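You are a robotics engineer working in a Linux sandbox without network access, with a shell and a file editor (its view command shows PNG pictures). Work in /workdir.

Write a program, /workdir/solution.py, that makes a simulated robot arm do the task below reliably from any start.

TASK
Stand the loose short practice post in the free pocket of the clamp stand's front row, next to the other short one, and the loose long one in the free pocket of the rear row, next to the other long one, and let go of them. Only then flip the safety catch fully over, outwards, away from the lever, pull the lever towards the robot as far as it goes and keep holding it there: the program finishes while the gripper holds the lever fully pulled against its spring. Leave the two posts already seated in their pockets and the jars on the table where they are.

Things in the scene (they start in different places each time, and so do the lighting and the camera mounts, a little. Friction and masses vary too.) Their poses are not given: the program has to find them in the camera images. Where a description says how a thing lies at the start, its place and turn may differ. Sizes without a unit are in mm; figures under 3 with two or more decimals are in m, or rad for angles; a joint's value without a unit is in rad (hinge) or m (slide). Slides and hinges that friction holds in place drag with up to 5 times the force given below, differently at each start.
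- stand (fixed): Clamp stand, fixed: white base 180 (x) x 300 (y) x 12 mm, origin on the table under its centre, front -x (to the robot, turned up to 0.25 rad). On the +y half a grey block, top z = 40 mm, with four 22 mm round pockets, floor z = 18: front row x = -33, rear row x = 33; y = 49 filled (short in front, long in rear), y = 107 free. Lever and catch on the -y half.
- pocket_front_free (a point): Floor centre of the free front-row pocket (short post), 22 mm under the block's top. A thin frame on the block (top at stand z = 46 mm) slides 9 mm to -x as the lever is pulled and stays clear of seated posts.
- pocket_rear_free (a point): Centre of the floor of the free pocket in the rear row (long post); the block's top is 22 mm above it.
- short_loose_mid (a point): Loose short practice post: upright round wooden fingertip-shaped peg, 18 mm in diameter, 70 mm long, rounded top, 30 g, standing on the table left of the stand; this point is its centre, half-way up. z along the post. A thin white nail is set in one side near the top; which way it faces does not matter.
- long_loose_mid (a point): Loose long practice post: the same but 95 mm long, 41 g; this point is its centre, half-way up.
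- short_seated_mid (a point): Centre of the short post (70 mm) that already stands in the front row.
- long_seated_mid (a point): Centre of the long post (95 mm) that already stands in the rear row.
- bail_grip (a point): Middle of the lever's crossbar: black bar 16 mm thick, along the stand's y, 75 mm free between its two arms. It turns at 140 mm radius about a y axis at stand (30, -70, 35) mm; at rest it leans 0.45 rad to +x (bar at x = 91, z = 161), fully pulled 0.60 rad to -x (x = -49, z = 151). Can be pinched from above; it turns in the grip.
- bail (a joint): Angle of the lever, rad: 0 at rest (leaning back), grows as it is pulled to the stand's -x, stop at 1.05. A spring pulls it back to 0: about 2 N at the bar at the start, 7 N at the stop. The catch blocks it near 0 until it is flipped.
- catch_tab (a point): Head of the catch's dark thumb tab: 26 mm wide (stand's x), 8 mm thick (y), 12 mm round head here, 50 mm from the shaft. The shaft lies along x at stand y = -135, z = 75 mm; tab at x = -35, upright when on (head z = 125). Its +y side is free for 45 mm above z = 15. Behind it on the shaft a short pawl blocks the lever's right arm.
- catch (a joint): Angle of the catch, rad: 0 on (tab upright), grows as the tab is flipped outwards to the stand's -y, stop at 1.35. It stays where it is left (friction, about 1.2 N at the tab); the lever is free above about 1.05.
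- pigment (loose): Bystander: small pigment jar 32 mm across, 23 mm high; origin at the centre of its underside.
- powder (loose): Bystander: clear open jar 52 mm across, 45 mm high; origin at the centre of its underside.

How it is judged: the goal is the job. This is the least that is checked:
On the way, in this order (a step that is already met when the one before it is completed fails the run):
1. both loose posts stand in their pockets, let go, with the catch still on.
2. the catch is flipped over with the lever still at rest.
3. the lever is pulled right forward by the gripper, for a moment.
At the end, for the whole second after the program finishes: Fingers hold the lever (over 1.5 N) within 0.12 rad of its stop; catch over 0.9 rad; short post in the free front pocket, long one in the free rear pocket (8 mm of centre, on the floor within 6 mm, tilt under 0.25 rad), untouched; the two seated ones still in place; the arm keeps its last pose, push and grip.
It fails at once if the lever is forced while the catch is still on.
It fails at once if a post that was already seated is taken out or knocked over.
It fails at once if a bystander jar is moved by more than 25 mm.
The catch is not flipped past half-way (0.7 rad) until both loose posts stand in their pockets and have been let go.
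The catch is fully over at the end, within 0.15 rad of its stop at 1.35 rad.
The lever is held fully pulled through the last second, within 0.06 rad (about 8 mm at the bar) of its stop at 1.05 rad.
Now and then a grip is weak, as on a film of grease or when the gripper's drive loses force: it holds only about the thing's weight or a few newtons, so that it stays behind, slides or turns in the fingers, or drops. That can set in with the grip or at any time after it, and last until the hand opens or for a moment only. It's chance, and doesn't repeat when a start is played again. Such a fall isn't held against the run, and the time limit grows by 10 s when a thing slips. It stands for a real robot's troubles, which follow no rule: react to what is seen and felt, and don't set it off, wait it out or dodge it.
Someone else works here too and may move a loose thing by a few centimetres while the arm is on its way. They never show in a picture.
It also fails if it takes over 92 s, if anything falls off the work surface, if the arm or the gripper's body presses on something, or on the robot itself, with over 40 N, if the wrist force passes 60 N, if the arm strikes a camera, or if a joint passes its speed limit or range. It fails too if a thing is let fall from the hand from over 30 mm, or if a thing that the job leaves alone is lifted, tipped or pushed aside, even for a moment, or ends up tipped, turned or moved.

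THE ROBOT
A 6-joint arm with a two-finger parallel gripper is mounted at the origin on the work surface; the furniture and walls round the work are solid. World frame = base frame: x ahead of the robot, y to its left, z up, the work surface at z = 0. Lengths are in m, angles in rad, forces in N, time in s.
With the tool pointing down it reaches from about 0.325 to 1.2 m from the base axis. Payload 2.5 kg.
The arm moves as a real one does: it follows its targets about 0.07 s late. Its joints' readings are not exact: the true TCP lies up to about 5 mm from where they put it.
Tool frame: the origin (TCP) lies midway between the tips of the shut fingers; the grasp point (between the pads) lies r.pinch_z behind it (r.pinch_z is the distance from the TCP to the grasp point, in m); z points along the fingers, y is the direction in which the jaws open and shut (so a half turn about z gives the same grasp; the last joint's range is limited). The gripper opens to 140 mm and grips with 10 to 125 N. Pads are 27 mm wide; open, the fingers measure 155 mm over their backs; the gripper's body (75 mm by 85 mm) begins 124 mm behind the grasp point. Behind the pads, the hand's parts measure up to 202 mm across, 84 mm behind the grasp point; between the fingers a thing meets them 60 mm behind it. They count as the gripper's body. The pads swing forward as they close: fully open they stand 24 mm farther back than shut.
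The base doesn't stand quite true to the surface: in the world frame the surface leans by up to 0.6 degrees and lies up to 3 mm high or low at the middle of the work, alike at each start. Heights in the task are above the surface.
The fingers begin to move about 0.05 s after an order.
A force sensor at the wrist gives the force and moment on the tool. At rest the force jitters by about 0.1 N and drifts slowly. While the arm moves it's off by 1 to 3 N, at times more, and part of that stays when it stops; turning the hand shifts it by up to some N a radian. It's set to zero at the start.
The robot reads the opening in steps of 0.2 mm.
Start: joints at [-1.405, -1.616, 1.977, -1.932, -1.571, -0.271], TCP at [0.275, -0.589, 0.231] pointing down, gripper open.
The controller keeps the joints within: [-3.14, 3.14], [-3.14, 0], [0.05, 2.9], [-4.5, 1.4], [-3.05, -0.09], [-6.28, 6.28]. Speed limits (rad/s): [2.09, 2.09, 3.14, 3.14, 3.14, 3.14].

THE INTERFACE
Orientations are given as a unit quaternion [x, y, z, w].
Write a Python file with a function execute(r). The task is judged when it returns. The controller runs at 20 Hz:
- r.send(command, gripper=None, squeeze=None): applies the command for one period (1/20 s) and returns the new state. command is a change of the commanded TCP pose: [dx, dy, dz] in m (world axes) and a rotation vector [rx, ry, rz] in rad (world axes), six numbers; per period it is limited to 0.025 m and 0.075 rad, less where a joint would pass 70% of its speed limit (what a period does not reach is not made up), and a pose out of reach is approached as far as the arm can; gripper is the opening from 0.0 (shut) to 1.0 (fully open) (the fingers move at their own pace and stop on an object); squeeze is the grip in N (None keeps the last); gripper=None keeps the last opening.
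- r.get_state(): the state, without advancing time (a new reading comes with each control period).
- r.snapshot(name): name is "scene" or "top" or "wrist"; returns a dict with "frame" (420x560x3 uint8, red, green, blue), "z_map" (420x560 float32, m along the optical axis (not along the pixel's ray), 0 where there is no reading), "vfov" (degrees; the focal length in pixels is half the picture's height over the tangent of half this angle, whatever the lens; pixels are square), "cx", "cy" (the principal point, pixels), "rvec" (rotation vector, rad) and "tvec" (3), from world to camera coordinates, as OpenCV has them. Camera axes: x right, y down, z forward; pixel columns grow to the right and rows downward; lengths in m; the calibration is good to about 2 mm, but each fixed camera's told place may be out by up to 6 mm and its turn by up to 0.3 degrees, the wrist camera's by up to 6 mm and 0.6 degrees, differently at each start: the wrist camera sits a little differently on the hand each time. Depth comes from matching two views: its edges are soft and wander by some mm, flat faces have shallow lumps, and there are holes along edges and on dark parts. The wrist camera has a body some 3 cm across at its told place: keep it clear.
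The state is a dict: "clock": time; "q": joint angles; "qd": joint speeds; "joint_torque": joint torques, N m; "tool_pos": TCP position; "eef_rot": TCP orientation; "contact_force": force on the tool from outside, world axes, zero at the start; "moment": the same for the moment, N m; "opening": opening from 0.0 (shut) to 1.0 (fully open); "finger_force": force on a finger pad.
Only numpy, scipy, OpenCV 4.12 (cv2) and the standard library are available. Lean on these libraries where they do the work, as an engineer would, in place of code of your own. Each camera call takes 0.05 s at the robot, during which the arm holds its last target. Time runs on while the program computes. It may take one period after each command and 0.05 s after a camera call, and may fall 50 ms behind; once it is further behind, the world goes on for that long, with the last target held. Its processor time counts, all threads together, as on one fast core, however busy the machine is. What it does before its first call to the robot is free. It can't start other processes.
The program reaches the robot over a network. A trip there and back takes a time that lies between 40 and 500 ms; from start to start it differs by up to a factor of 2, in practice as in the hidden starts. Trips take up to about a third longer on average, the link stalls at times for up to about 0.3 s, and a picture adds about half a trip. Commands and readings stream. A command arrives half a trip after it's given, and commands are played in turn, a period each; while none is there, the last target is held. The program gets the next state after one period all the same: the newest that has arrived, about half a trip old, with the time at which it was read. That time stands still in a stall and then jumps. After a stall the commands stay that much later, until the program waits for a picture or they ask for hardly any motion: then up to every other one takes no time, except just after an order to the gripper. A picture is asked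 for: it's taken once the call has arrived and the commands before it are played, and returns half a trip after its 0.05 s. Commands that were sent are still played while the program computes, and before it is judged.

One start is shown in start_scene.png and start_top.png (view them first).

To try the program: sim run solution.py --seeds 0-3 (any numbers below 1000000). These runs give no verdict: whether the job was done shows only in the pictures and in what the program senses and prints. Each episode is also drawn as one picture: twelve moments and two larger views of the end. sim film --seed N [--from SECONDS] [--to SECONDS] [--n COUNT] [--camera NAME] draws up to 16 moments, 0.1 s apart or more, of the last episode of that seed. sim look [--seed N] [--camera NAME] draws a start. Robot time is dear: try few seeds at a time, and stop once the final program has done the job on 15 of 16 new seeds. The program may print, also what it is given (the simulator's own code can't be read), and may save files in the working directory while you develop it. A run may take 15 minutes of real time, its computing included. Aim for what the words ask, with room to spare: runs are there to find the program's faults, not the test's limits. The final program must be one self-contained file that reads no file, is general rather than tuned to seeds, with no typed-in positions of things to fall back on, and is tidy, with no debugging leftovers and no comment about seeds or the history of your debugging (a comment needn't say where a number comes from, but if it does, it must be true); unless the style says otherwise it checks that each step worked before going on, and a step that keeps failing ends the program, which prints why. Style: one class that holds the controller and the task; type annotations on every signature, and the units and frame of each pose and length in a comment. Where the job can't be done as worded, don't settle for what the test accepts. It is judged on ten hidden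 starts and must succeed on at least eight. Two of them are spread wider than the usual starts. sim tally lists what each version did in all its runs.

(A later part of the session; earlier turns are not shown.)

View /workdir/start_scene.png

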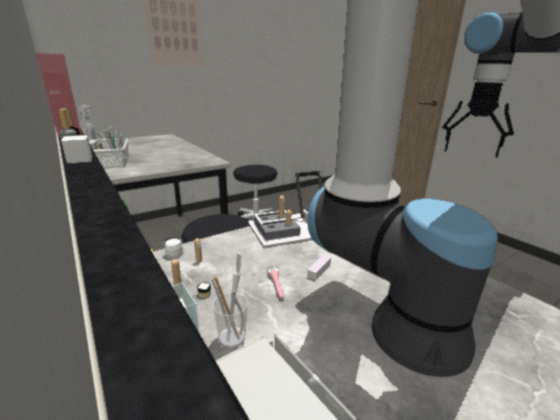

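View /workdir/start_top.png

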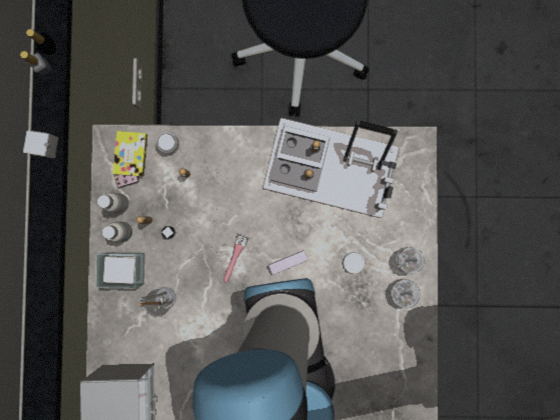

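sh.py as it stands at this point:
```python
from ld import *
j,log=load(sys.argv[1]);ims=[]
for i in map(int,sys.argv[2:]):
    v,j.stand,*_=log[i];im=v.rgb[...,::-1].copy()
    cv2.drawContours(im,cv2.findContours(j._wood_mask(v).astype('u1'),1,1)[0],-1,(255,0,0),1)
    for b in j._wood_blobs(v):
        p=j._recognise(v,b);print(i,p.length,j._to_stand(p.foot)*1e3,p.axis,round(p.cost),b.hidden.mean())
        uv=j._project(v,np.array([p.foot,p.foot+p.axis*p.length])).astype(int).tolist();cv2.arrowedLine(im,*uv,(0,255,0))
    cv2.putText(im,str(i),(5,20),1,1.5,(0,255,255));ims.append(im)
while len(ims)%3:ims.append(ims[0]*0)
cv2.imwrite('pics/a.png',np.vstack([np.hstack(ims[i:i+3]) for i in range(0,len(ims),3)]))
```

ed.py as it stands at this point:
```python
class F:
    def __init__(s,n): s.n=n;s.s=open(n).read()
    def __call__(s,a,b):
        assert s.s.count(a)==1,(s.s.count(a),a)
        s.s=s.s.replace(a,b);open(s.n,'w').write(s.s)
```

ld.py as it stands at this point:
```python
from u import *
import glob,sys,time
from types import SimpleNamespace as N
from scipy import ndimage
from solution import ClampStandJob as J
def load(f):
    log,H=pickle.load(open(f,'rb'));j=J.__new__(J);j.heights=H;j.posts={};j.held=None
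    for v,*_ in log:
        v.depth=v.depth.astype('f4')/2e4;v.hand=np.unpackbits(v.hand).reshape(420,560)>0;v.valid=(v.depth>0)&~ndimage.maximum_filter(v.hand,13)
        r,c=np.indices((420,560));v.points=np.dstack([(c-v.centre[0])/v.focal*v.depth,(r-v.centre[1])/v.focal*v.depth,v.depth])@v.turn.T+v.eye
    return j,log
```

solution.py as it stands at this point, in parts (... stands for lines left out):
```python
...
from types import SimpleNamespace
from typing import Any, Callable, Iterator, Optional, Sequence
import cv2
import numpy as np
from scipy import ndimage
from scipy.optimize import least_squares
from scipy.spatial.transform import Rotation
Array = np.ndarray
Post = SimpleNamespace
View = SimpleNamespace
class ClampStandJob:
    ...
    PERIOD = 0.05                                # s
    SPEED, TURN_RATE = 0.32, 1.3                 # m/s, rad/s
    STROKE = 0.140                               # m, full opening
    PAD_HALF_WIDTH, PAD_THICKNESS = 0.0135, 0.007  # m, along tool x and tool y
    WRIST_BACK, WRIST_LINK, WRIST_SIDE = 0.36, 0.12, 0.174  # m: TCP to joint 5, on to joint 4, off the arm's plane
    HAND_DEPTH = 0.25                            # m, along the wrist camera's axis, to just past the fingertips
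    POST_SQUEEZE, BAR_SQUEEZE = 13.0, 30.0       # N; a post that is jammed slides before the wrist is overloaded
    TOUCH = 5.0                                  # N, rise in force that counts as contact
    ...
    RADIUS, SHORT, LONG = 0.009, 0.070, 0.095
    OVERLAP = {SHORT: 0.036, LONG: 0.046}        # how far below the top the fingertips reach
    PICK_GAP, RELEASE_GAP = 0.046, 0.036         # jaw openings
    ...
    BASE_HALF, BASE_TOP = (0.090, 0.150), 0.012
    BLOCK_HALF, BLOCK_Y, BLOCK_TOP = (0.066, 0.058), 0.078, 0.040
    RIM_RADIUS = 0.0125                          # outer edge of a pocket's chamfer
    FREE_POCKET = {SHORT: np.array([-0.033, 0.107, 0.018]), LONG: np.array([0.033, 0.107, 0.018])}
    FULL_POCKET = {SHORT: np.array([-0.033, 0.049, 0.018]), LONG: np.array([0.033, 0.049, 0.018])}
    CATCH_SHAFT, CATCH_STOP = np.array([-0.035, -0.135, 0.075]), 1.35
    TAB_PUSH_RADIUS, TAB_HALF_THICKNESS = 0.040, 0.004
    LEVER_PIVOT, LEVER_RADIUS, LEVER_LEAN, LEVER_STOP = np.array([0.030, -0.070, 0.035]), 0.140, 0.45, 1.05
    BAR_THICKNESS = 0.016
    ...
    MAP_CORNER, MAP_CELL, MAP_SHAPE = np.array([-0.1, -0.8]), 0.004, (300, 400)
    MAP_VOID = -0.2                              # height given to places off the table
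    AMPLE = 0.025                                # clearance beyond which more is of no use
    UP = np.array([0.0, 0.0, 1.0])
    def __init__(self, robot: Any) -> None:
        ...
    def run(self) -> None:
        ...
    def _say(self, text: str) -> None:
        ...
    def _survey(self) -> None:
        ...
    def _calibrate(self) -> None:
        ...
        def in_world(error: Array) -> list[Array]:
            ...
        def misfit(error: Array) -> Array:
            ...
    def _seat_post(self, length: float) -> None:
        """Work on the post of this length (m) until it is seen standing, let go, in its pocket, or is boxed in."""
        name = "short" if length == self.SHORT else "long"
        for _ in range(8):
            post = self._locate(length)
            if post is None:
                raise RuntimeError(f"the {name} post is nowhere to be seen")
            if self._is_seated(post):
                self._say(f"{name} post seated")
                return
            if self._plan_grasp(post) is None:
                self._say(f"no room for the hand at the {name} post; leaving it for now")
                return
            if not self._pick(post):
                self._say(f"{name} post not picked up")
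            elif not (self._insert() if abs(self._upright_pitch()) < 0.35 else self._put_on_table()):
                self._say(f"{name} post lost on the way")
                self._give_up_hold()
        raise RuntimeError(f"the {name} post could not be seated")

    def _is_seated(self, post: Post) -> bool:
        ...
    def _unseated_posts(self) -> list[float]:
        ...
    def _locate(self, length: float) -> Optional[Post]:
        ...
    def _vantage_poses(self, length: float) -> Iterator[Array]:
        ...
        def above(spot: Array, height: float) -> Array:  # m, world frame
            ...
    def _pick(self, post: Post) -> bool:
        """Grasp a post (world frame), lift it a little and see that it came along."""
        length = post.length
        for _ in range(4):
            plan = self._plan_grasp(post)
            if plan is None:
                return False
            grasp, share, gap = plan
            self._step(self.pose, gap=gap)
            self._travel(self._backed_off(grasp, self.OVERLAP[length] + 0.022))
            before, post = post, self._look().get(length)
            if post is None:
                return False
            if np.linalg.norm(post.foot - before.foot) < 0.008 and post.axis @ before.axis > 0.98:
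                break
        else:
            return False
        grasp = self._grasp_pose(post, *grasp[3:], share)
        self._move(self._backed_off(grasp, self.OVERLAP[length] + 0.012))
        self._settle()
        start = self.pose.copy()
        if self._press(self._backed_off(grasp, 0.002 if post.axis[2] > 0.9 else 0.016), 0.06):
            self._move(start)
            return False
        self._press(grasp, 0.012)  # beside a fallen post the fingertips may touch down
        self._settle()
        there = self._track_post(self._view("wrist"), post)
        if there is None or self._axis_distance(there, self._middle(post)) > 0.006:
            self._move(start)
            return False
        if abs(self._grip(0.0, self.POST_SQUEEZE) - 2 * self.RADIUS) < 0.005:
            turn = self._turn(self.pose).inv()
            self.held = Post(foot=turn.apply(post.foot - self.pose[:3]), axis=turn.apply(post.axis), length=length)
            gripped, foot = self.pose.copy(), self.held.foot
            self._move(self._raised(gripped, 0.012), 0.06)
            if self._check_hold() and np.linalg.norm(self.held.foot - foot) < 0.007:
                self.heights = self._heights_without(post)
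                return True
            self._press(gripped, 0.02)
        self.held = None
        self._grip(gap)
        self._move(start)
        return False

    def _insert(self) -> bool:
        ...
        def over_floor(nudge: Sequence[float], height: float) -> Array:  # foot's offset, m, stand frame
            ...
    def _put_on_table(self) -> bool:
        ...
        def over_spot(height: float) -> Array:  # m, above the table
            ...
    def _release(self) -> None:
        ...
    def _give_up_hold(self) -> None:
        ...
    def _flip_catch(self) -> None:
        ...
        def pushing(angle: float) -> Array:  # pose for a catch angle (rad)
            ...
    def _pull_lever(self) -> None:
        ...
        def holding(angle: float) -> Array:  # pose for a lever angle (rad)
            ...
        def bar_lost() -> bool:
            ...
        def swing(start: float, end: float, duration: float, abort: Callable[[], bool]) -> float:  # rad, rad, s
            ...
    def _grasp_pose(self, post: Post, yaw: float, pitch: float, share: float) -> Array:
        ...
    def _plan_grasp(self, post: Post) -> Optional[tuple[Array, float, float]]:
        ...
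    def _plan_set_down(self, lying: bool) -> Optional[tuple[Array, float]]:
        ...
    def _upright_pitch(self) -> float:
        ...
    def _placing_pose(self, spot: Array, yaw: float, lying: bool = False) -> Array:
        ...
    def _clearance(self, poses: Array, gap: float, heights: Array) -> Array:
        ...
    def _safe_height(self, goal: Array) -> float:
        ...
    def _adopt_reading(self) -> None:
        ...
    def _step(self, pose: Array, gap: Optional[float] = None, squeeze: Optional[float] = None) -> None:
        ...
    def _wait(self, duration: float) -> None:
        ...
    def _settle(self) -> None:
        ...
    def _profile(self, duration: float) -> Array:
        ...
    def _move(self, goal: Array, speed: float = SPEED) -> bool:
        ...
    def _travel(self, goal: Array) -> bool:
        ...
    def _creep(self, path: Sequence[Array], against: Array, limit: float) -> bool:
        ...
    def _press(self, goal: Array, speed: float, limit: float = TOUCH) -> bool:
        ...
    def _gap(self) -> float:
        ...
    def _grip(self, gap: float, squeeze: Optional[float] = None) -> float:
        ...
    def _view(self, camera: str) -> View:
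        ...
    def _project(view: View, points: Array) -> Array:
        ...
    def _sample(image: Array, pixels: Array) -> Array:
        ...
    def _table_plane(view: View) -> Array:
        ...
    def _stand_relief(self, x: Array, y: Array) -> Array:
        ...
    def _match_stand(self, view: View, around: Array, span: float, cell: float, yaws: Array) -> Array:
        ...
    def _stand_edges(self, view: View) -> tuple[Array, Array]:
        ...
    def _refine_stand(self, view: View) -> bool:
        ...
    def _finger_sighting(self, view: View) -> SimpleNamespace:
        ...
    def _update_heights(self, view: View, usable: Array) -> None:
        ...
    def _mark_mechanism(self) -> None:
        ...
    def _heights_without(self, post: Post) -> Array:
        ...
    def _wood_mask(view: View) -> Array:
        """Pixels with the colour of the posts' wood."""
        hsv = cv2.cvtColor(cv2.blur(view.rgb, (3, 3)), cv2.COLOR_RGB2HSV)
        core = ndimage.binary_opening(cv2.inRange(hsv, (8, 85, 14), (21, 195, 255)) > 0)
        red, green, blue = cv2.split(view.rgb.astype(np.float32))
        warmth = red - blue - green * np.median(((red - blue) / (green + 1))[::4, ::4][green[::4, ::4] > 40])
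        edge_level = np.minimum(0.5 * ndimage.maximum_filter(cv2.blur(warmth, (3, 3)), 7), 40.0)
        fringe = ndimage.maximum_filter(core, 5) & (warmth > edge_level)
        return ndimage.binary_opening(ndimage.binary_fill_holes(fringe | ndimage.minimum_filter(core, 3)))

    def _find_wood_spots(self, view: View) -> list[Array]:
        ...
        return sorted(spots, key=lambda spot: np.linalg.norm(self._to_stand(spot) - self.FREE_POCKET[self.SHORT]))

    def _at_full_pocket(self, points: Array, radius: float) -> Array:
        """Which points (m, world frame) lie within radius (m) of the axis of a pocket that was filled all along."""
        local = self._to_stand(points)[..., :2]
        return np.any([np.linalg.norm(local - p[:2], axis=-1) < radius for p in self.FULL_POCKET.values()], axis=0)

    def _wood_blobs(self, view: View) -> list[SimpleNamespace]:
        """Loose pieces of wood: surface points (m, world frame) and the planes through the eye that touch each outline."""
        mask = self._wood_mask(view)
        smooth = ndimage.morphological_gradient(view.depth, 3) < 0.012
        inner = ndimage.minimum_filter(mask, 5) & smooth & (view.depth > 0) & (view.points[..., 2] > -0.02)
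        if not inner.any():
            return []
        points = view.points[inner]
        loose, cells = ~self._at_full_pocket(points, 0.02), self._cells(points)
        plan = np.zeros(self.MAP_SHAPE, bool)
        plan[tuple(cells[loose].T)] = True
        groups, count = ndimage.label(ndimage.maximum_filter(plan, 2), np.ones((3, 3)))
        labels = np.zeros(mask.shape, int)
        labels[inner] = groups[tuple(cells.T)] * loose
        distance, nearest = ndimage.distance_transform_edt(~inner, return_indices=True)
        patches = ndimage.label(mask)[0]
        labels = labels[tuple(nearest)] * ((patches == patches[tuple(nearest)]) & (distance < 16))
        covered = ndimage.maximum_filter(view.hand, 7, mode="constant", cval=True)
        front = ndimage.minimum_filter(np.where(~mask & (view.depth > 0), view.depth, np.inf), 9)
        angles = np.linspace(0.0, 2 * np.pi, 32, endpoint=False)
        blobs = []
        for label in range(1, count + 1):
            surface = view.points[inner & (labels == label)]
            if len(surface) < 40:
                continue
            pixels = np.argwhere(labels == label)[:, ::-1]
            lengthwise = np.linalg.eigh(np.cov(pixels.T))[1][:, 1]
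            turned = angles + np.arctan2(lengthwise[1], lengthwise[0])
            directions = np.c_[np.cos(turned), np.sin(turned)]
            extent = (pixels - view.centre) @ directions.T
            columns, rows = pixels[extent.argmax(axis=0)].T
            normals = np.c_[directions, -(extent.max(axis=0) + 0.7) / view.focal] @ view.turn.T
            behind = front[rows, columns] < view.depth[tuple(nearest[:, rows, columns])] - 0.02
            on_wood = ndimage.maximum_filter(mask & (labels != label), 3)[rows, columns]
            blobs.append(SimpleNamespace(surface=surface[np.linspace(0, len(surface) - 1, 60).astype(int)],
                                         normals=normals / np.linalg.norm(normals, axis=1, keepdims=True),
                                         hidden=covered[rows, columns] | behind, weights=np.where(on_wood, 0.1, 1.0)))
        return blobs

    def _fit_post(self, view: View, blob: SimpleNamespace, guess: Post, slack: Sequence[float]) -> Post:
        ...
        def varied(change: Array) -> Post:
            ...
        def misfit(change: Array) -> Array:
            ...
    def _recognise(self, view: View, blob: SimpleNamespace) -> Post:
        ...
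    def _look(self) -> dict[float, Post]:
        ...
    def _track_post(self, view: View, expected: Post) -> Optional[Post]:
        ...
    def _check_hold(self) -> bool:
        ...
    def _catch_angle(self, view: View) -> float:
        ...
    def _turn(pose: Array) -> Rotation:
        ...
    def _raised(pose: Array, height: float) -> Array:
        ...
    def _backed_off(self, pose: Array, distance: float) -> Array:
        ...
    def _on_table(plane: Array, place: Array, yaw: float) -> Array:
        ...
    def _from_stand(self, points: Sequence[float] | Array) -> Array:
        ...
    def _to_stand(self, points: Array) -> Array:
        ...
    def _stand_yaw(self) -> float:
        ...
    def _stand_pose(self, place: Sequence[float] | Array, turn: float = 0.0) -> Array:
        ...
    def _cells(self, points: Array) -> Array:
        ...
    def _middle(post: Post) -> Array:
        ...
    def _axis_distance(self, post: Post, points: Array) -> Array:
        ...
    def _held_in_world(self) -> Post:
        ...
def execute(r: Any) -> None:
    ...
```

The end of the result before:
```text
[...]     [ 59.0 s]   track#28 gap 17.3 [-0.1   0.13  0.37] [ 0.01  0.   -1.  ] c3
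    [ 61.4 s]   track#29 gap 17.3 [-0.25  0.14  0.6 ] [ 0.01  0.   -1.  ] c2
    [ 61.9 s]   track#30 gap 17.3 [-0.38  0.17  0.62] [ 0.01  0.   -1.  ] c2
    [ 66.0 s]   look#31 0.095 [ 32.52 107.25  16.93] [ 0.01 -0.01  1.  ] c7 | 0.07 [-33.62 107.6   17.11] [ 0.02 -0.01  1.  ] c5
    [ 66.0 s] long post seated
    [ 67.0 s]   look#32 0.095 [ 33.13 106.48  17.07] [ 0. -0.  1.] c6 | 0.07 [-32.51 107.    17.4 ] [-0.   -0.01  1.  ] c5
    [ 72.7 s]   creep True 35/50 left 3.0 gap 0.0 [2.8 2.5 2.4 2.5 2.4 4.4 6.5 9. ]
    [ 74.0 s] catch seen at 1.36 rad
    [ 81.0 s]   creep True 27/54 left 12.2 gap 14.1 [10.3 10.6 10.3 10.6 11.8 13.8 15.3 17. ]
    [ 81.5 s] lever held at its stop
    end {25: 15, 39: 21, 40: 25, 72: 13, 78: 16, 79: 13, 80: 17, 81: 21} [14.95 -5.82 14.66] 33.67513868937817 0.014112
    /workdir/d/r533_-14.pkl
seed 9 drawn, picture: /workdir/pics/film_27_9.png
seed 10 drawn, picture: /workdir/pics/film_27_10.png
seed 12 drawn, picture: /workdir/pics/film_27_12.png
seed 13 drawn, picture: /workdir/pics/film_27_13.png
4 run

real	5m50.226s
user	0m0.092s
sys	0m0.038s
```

```bash
cd /workdir; python3 sh.py d/r534_-76.pkl 9 10 12 14 15 17
```

View /workdir/pics/a.png

```text
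9 0.07 [-28.8188 231.6817   7.0054] [ 0.6653 -0.7452  0.0461] 18 0.0
9 0.095 [ 38.0692 204.2944  -0.3827] [ 0.0022 -0.0045  1.    ] 44 0.0
10 0.095 [ -5.0391 223.2054  12.4283] [ 0.5504 -0.2072  0.8088] 557 0.125
12 0.095 [ 42.3059 198.5079  63.0636] [-0.6058  0.4045 -0.6852] 359 0.0
14 0.095 [ 41.5952 198.2604  85.0857] [-0.5622  0.3984 -0.7247] 288 0.0
15 0.07 [ 23.2139 188.0522   8.9735] [-0.5888  0.8083 -0.0083] 6 0.625
15 0.095 [ 35.8558 202.4719  -0.0651] [ 0.0019 -0.0029  1.    ] 104 0.0
17 0.095 [ 40.7658 195.3701  62.0689] [-0.5926  0.4324 -0.6795] 289 0.375
```

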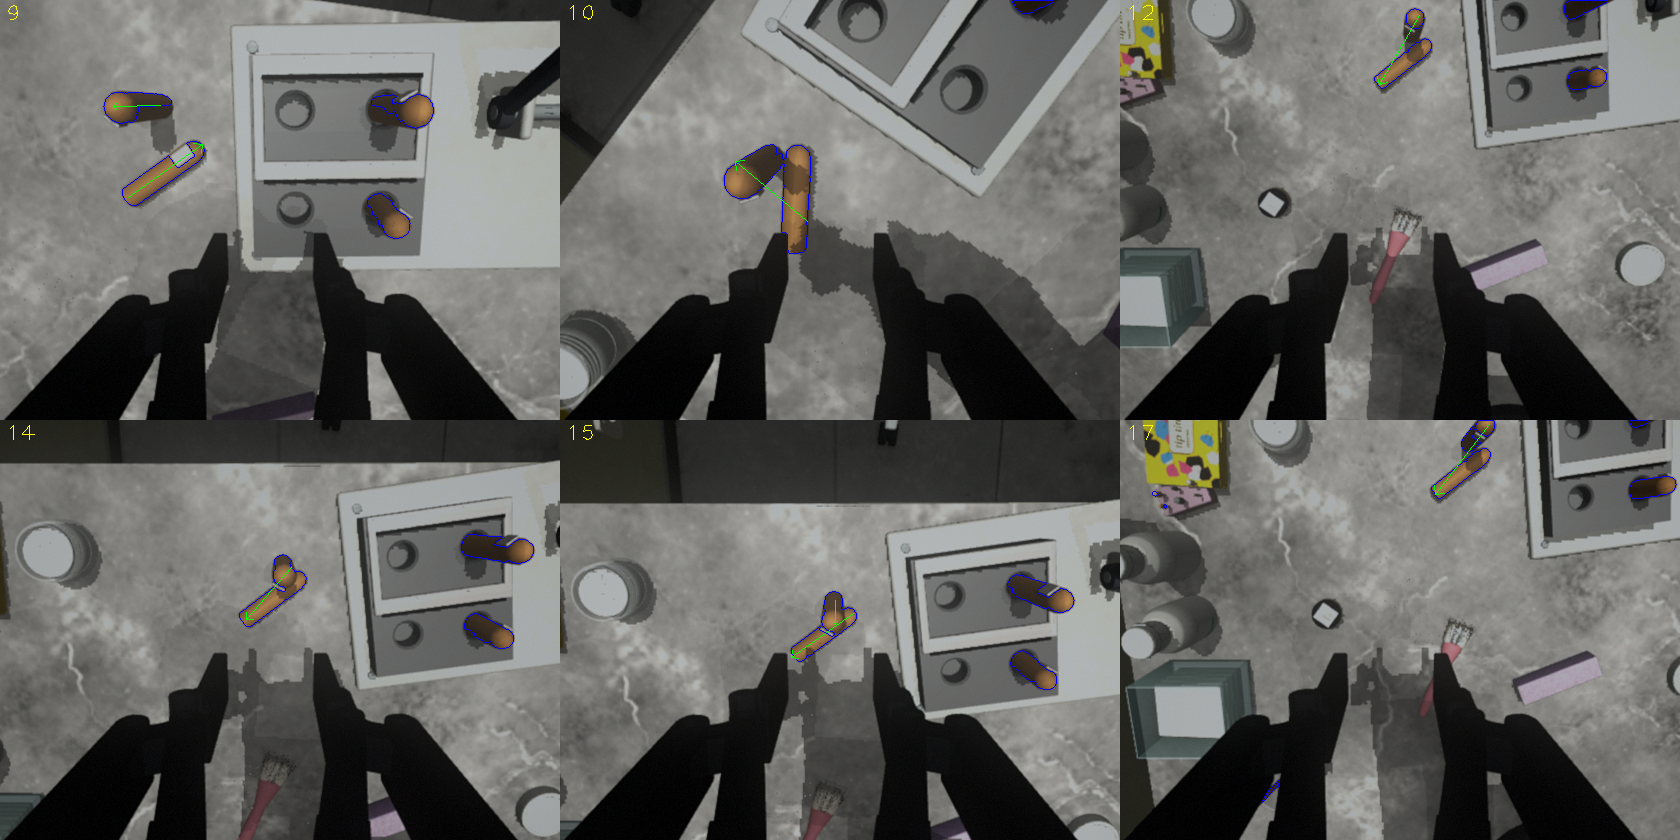

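```bash
cd /workdir; python3 - <<'E'
from ed import F
rep=F('solution.py')
def between(a,b,new):
    s=rep.s;i=s.index(a);rep(s[i:s.index(b,i)],new)
between("        points = view.points[inner]\n","        distance, nearest","""        labels = np.zeros(mask.shape, int)
        labels[inner] = self._group_points(view.points[inner])
""")
rep("""        blobs = []
        for label in range(1, count + 1):""","""        blobs = []
        for label in range(1, labels.max() + 1):""")
rep("    def _wood_blobs",'''    def _group_points(self, points: Array) -> Array:
        """A number for each point on wood (m, world frame): one per loose piece, 0 for the posts seated all along."""
        loose, cells = ~self._at_full_pocket(points, 0.02), self._cells(points)
        plan = np.zeros(self.MAP_SHAPE, bool)
        plan[tuple(cells[loose].T)] = True
        regions, count = ndimage.label(ndimage.maximum_filter(plan, 2), np.ones((3, 3)))
        groups = regions[tuple(cells.T)] * loose
        for group in range(1, count + 1):  # part a standing post from one that has rolled against it
            member = groups == group
            below = points[member, 2].max() - points[:, 2]
            aside = np.linalg.norm(points[:, :2] - points[member & (below < 0.005), :2].mean(axis=0), axis=1)
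            standing = aside[member & (below < 0.035)].max() < 0.014
            if standing and np.sum(member & (aside > 0.02)) > 40:
                groups[member & (aside > 0.012) & (below > 0.035)] = group + count
        return groups

    def _wood_blobs''')
rep("""            if post is None:
                raise RuntimeError(f"the {name} post is nowhere to be seen")
""","""            if post is None:
                self._say(f"the {name} post is nowhere to be seen; leaving it for now")
                return
""")
rep("in its pocket, or is boxed in.","in its pocket, or can't be got at.")
from ld import *
j,log=load('d/r534_-76.pkl');v=log[9][0];print(v.rgb[96:124:2,150]);print(cv2.cvtColor(cv2.blur(v.rgb,(3,3)),cv2.COLOR_RGB2HSV)[96:124:2,150].T)
E
python3 sh.py d/r534_-76.pkl 9 10 12 14 15 17
```

```text
[[ 73  57  43]
 [ 69  56  43]
 [ 67  55  42]
 [ 62  51  38]
 [ 59  49  40]
 [ 56  46  39]
 [ 54  46  38]
 [ 53  46  38]
 [ 54  44  37]
 [ 53  45  37]
 [ 54  45  37]
 [ 52  42  35]
 [ 85  80  75]
 [116 114 111]]
[[ 14  15  14  14  14  16  16  15  15  17  15  14  16  24]
 [103  96  97  93  82  79  80  77  77  77  76  80  35  12]
 [ 72  69  66  63  59  55  54  53  53  53  54  54  81 108]]
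9 0.07 [-28.8188 231.6817   7.0054] [ 0.6653 -0.7452  0.0461] 18 0.0
9 0.095 [ 38.0692 204.2944  -0.3827] [ 0.0022 -0.0045  1.    ] 44 0.0
10 0.095 [ 37.2365 203.642   -0.5736] [ 0.0026 -0.0032  1.    ] 9 0.0
10 0.07 [ -7.24   246.7573   8.1478] [ 0.6023 -0.7982 -0.007 ] 7 0.25
12 0.095 [ 36.0297 203.9963  -0.2258] [ 0.0025 -0.0025  1.    ] 24 0.0625
12 0.07 [ -7.947  246.5161   9.0471] [ 0.6109 -0.7906 -0.0412] 30 0.03125
14 0.095 [ 37.0036 203.9404  -0.3719] [ 0.0027 -0.0033  1.    ] 8 0.0
14 0.07 [ -8.2328 246.3216   7.0128] [ 0.6209 -0.7833  0.0312] 18 0.125
15 0.07 [ 23.2139 188.0522   8.9735] [-0.5888  0.8083 -0.0083] 6 0.625
15 0.095 [ 35.8558 202.4719  -0.0651] [ 0.0019 -0.0029  1.    ] 104 0.0
17 0.095 [ 36.7503 204.2751  -0.4283] [ 0.0025 -0.0026  1.    ] 12 0.375
17 0.07 [ -8.3126 245.6531   9.0437] [ 0.6164 -0.7865 -0.0393] 28 0.125
```

```bash
cd /workdir; cat > t5.py <<'E'
from ld import *
for f in sorted(glob.glob('d/r*.pkl')):
    j,log=load(f);c=[]
    for v,j.stand,held,_ in log[4:]:
        if v.eye[2]>1 or held is not None: continue
        c+=[round(j._recognise(v,b).cost) for b in j._wood_blobs(v) if b.hidden.mean()<.3]
    j.stand=log[3][1];print(f,len(c),np.median(c),sorted(c)[-8:],len(j._find_wood_spots(log[0][0])))
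E
python3 t5.py; python3 - <<'E'
from ed import F
rep=F('solution.py')
rep("""        edge_level = np""","""        warm = cv2.blur(warmth, (3, 3)) > 0.2 * hsv[..., 2]
        pale = warm & (cv2.inRange(hsv, (8, 45, 25), (21, 195, 255)) > 0)  # wood with a sheen on it
        core = ndimage.binary_propagation(core, mask=core | ndimage.binary_opening(pale))
        edge_level = np""")
E
echo; python3 t5.py
```

```text
d/r461_6.pkl 25 8.0 [10, 10, 11, 12, 13, 13, 13, 14] 4
d/r489_-141.pkl 22 11.5 [15, 15, 16, 16, 16, 22, 187, 188] 4
d/r497_-58.pkl 22 8.0 [9, 10, 11, 11, 12, 13, 14, 35] 4
d/r533_-14.pkl 24 9.5 [12, 13, 13, 14, 14, 15, 16, 18] 5
d/r534_-76.pkl 23 17.0 [21, 24, 25, 28, 30, 44, 92, 104] 3
d/r538_-84.pkl 5 11.0 [8, 9, 11, 13, 23] 5
d/r539_-83.pkl 20 7.5 [8, 8, 9, 9, 9, 12, 13, 14] 5

d/r461_6.pkl 25 8.0 [10, 10, 11, 12, 13, 13, 13, 14] 5
d/r489_-141.pkl 22 11.5 [15, 15, 16, 16, 16, 22, 178, 186] 4
d/r497_-58.pkl 22 7.5 [9, 11, 11, 11, 12, 13, 14, 35] 4
d/r533_-14.pkl 24 9.5 [12, 13, 14, 14, 14, 16, 16, 18] 5
d/r534_-76.pkl 24 15.0 [18, 18, 18, 29, 32, 38, 83, 95] 3
d/r538_-84.pkl 5 11.0 [8, 9, 11, 12, 23] 5
d/r539_-83.pkl 20 7.0 [8, 8, 8, 9, 9, 12, 12, 13] 5
```

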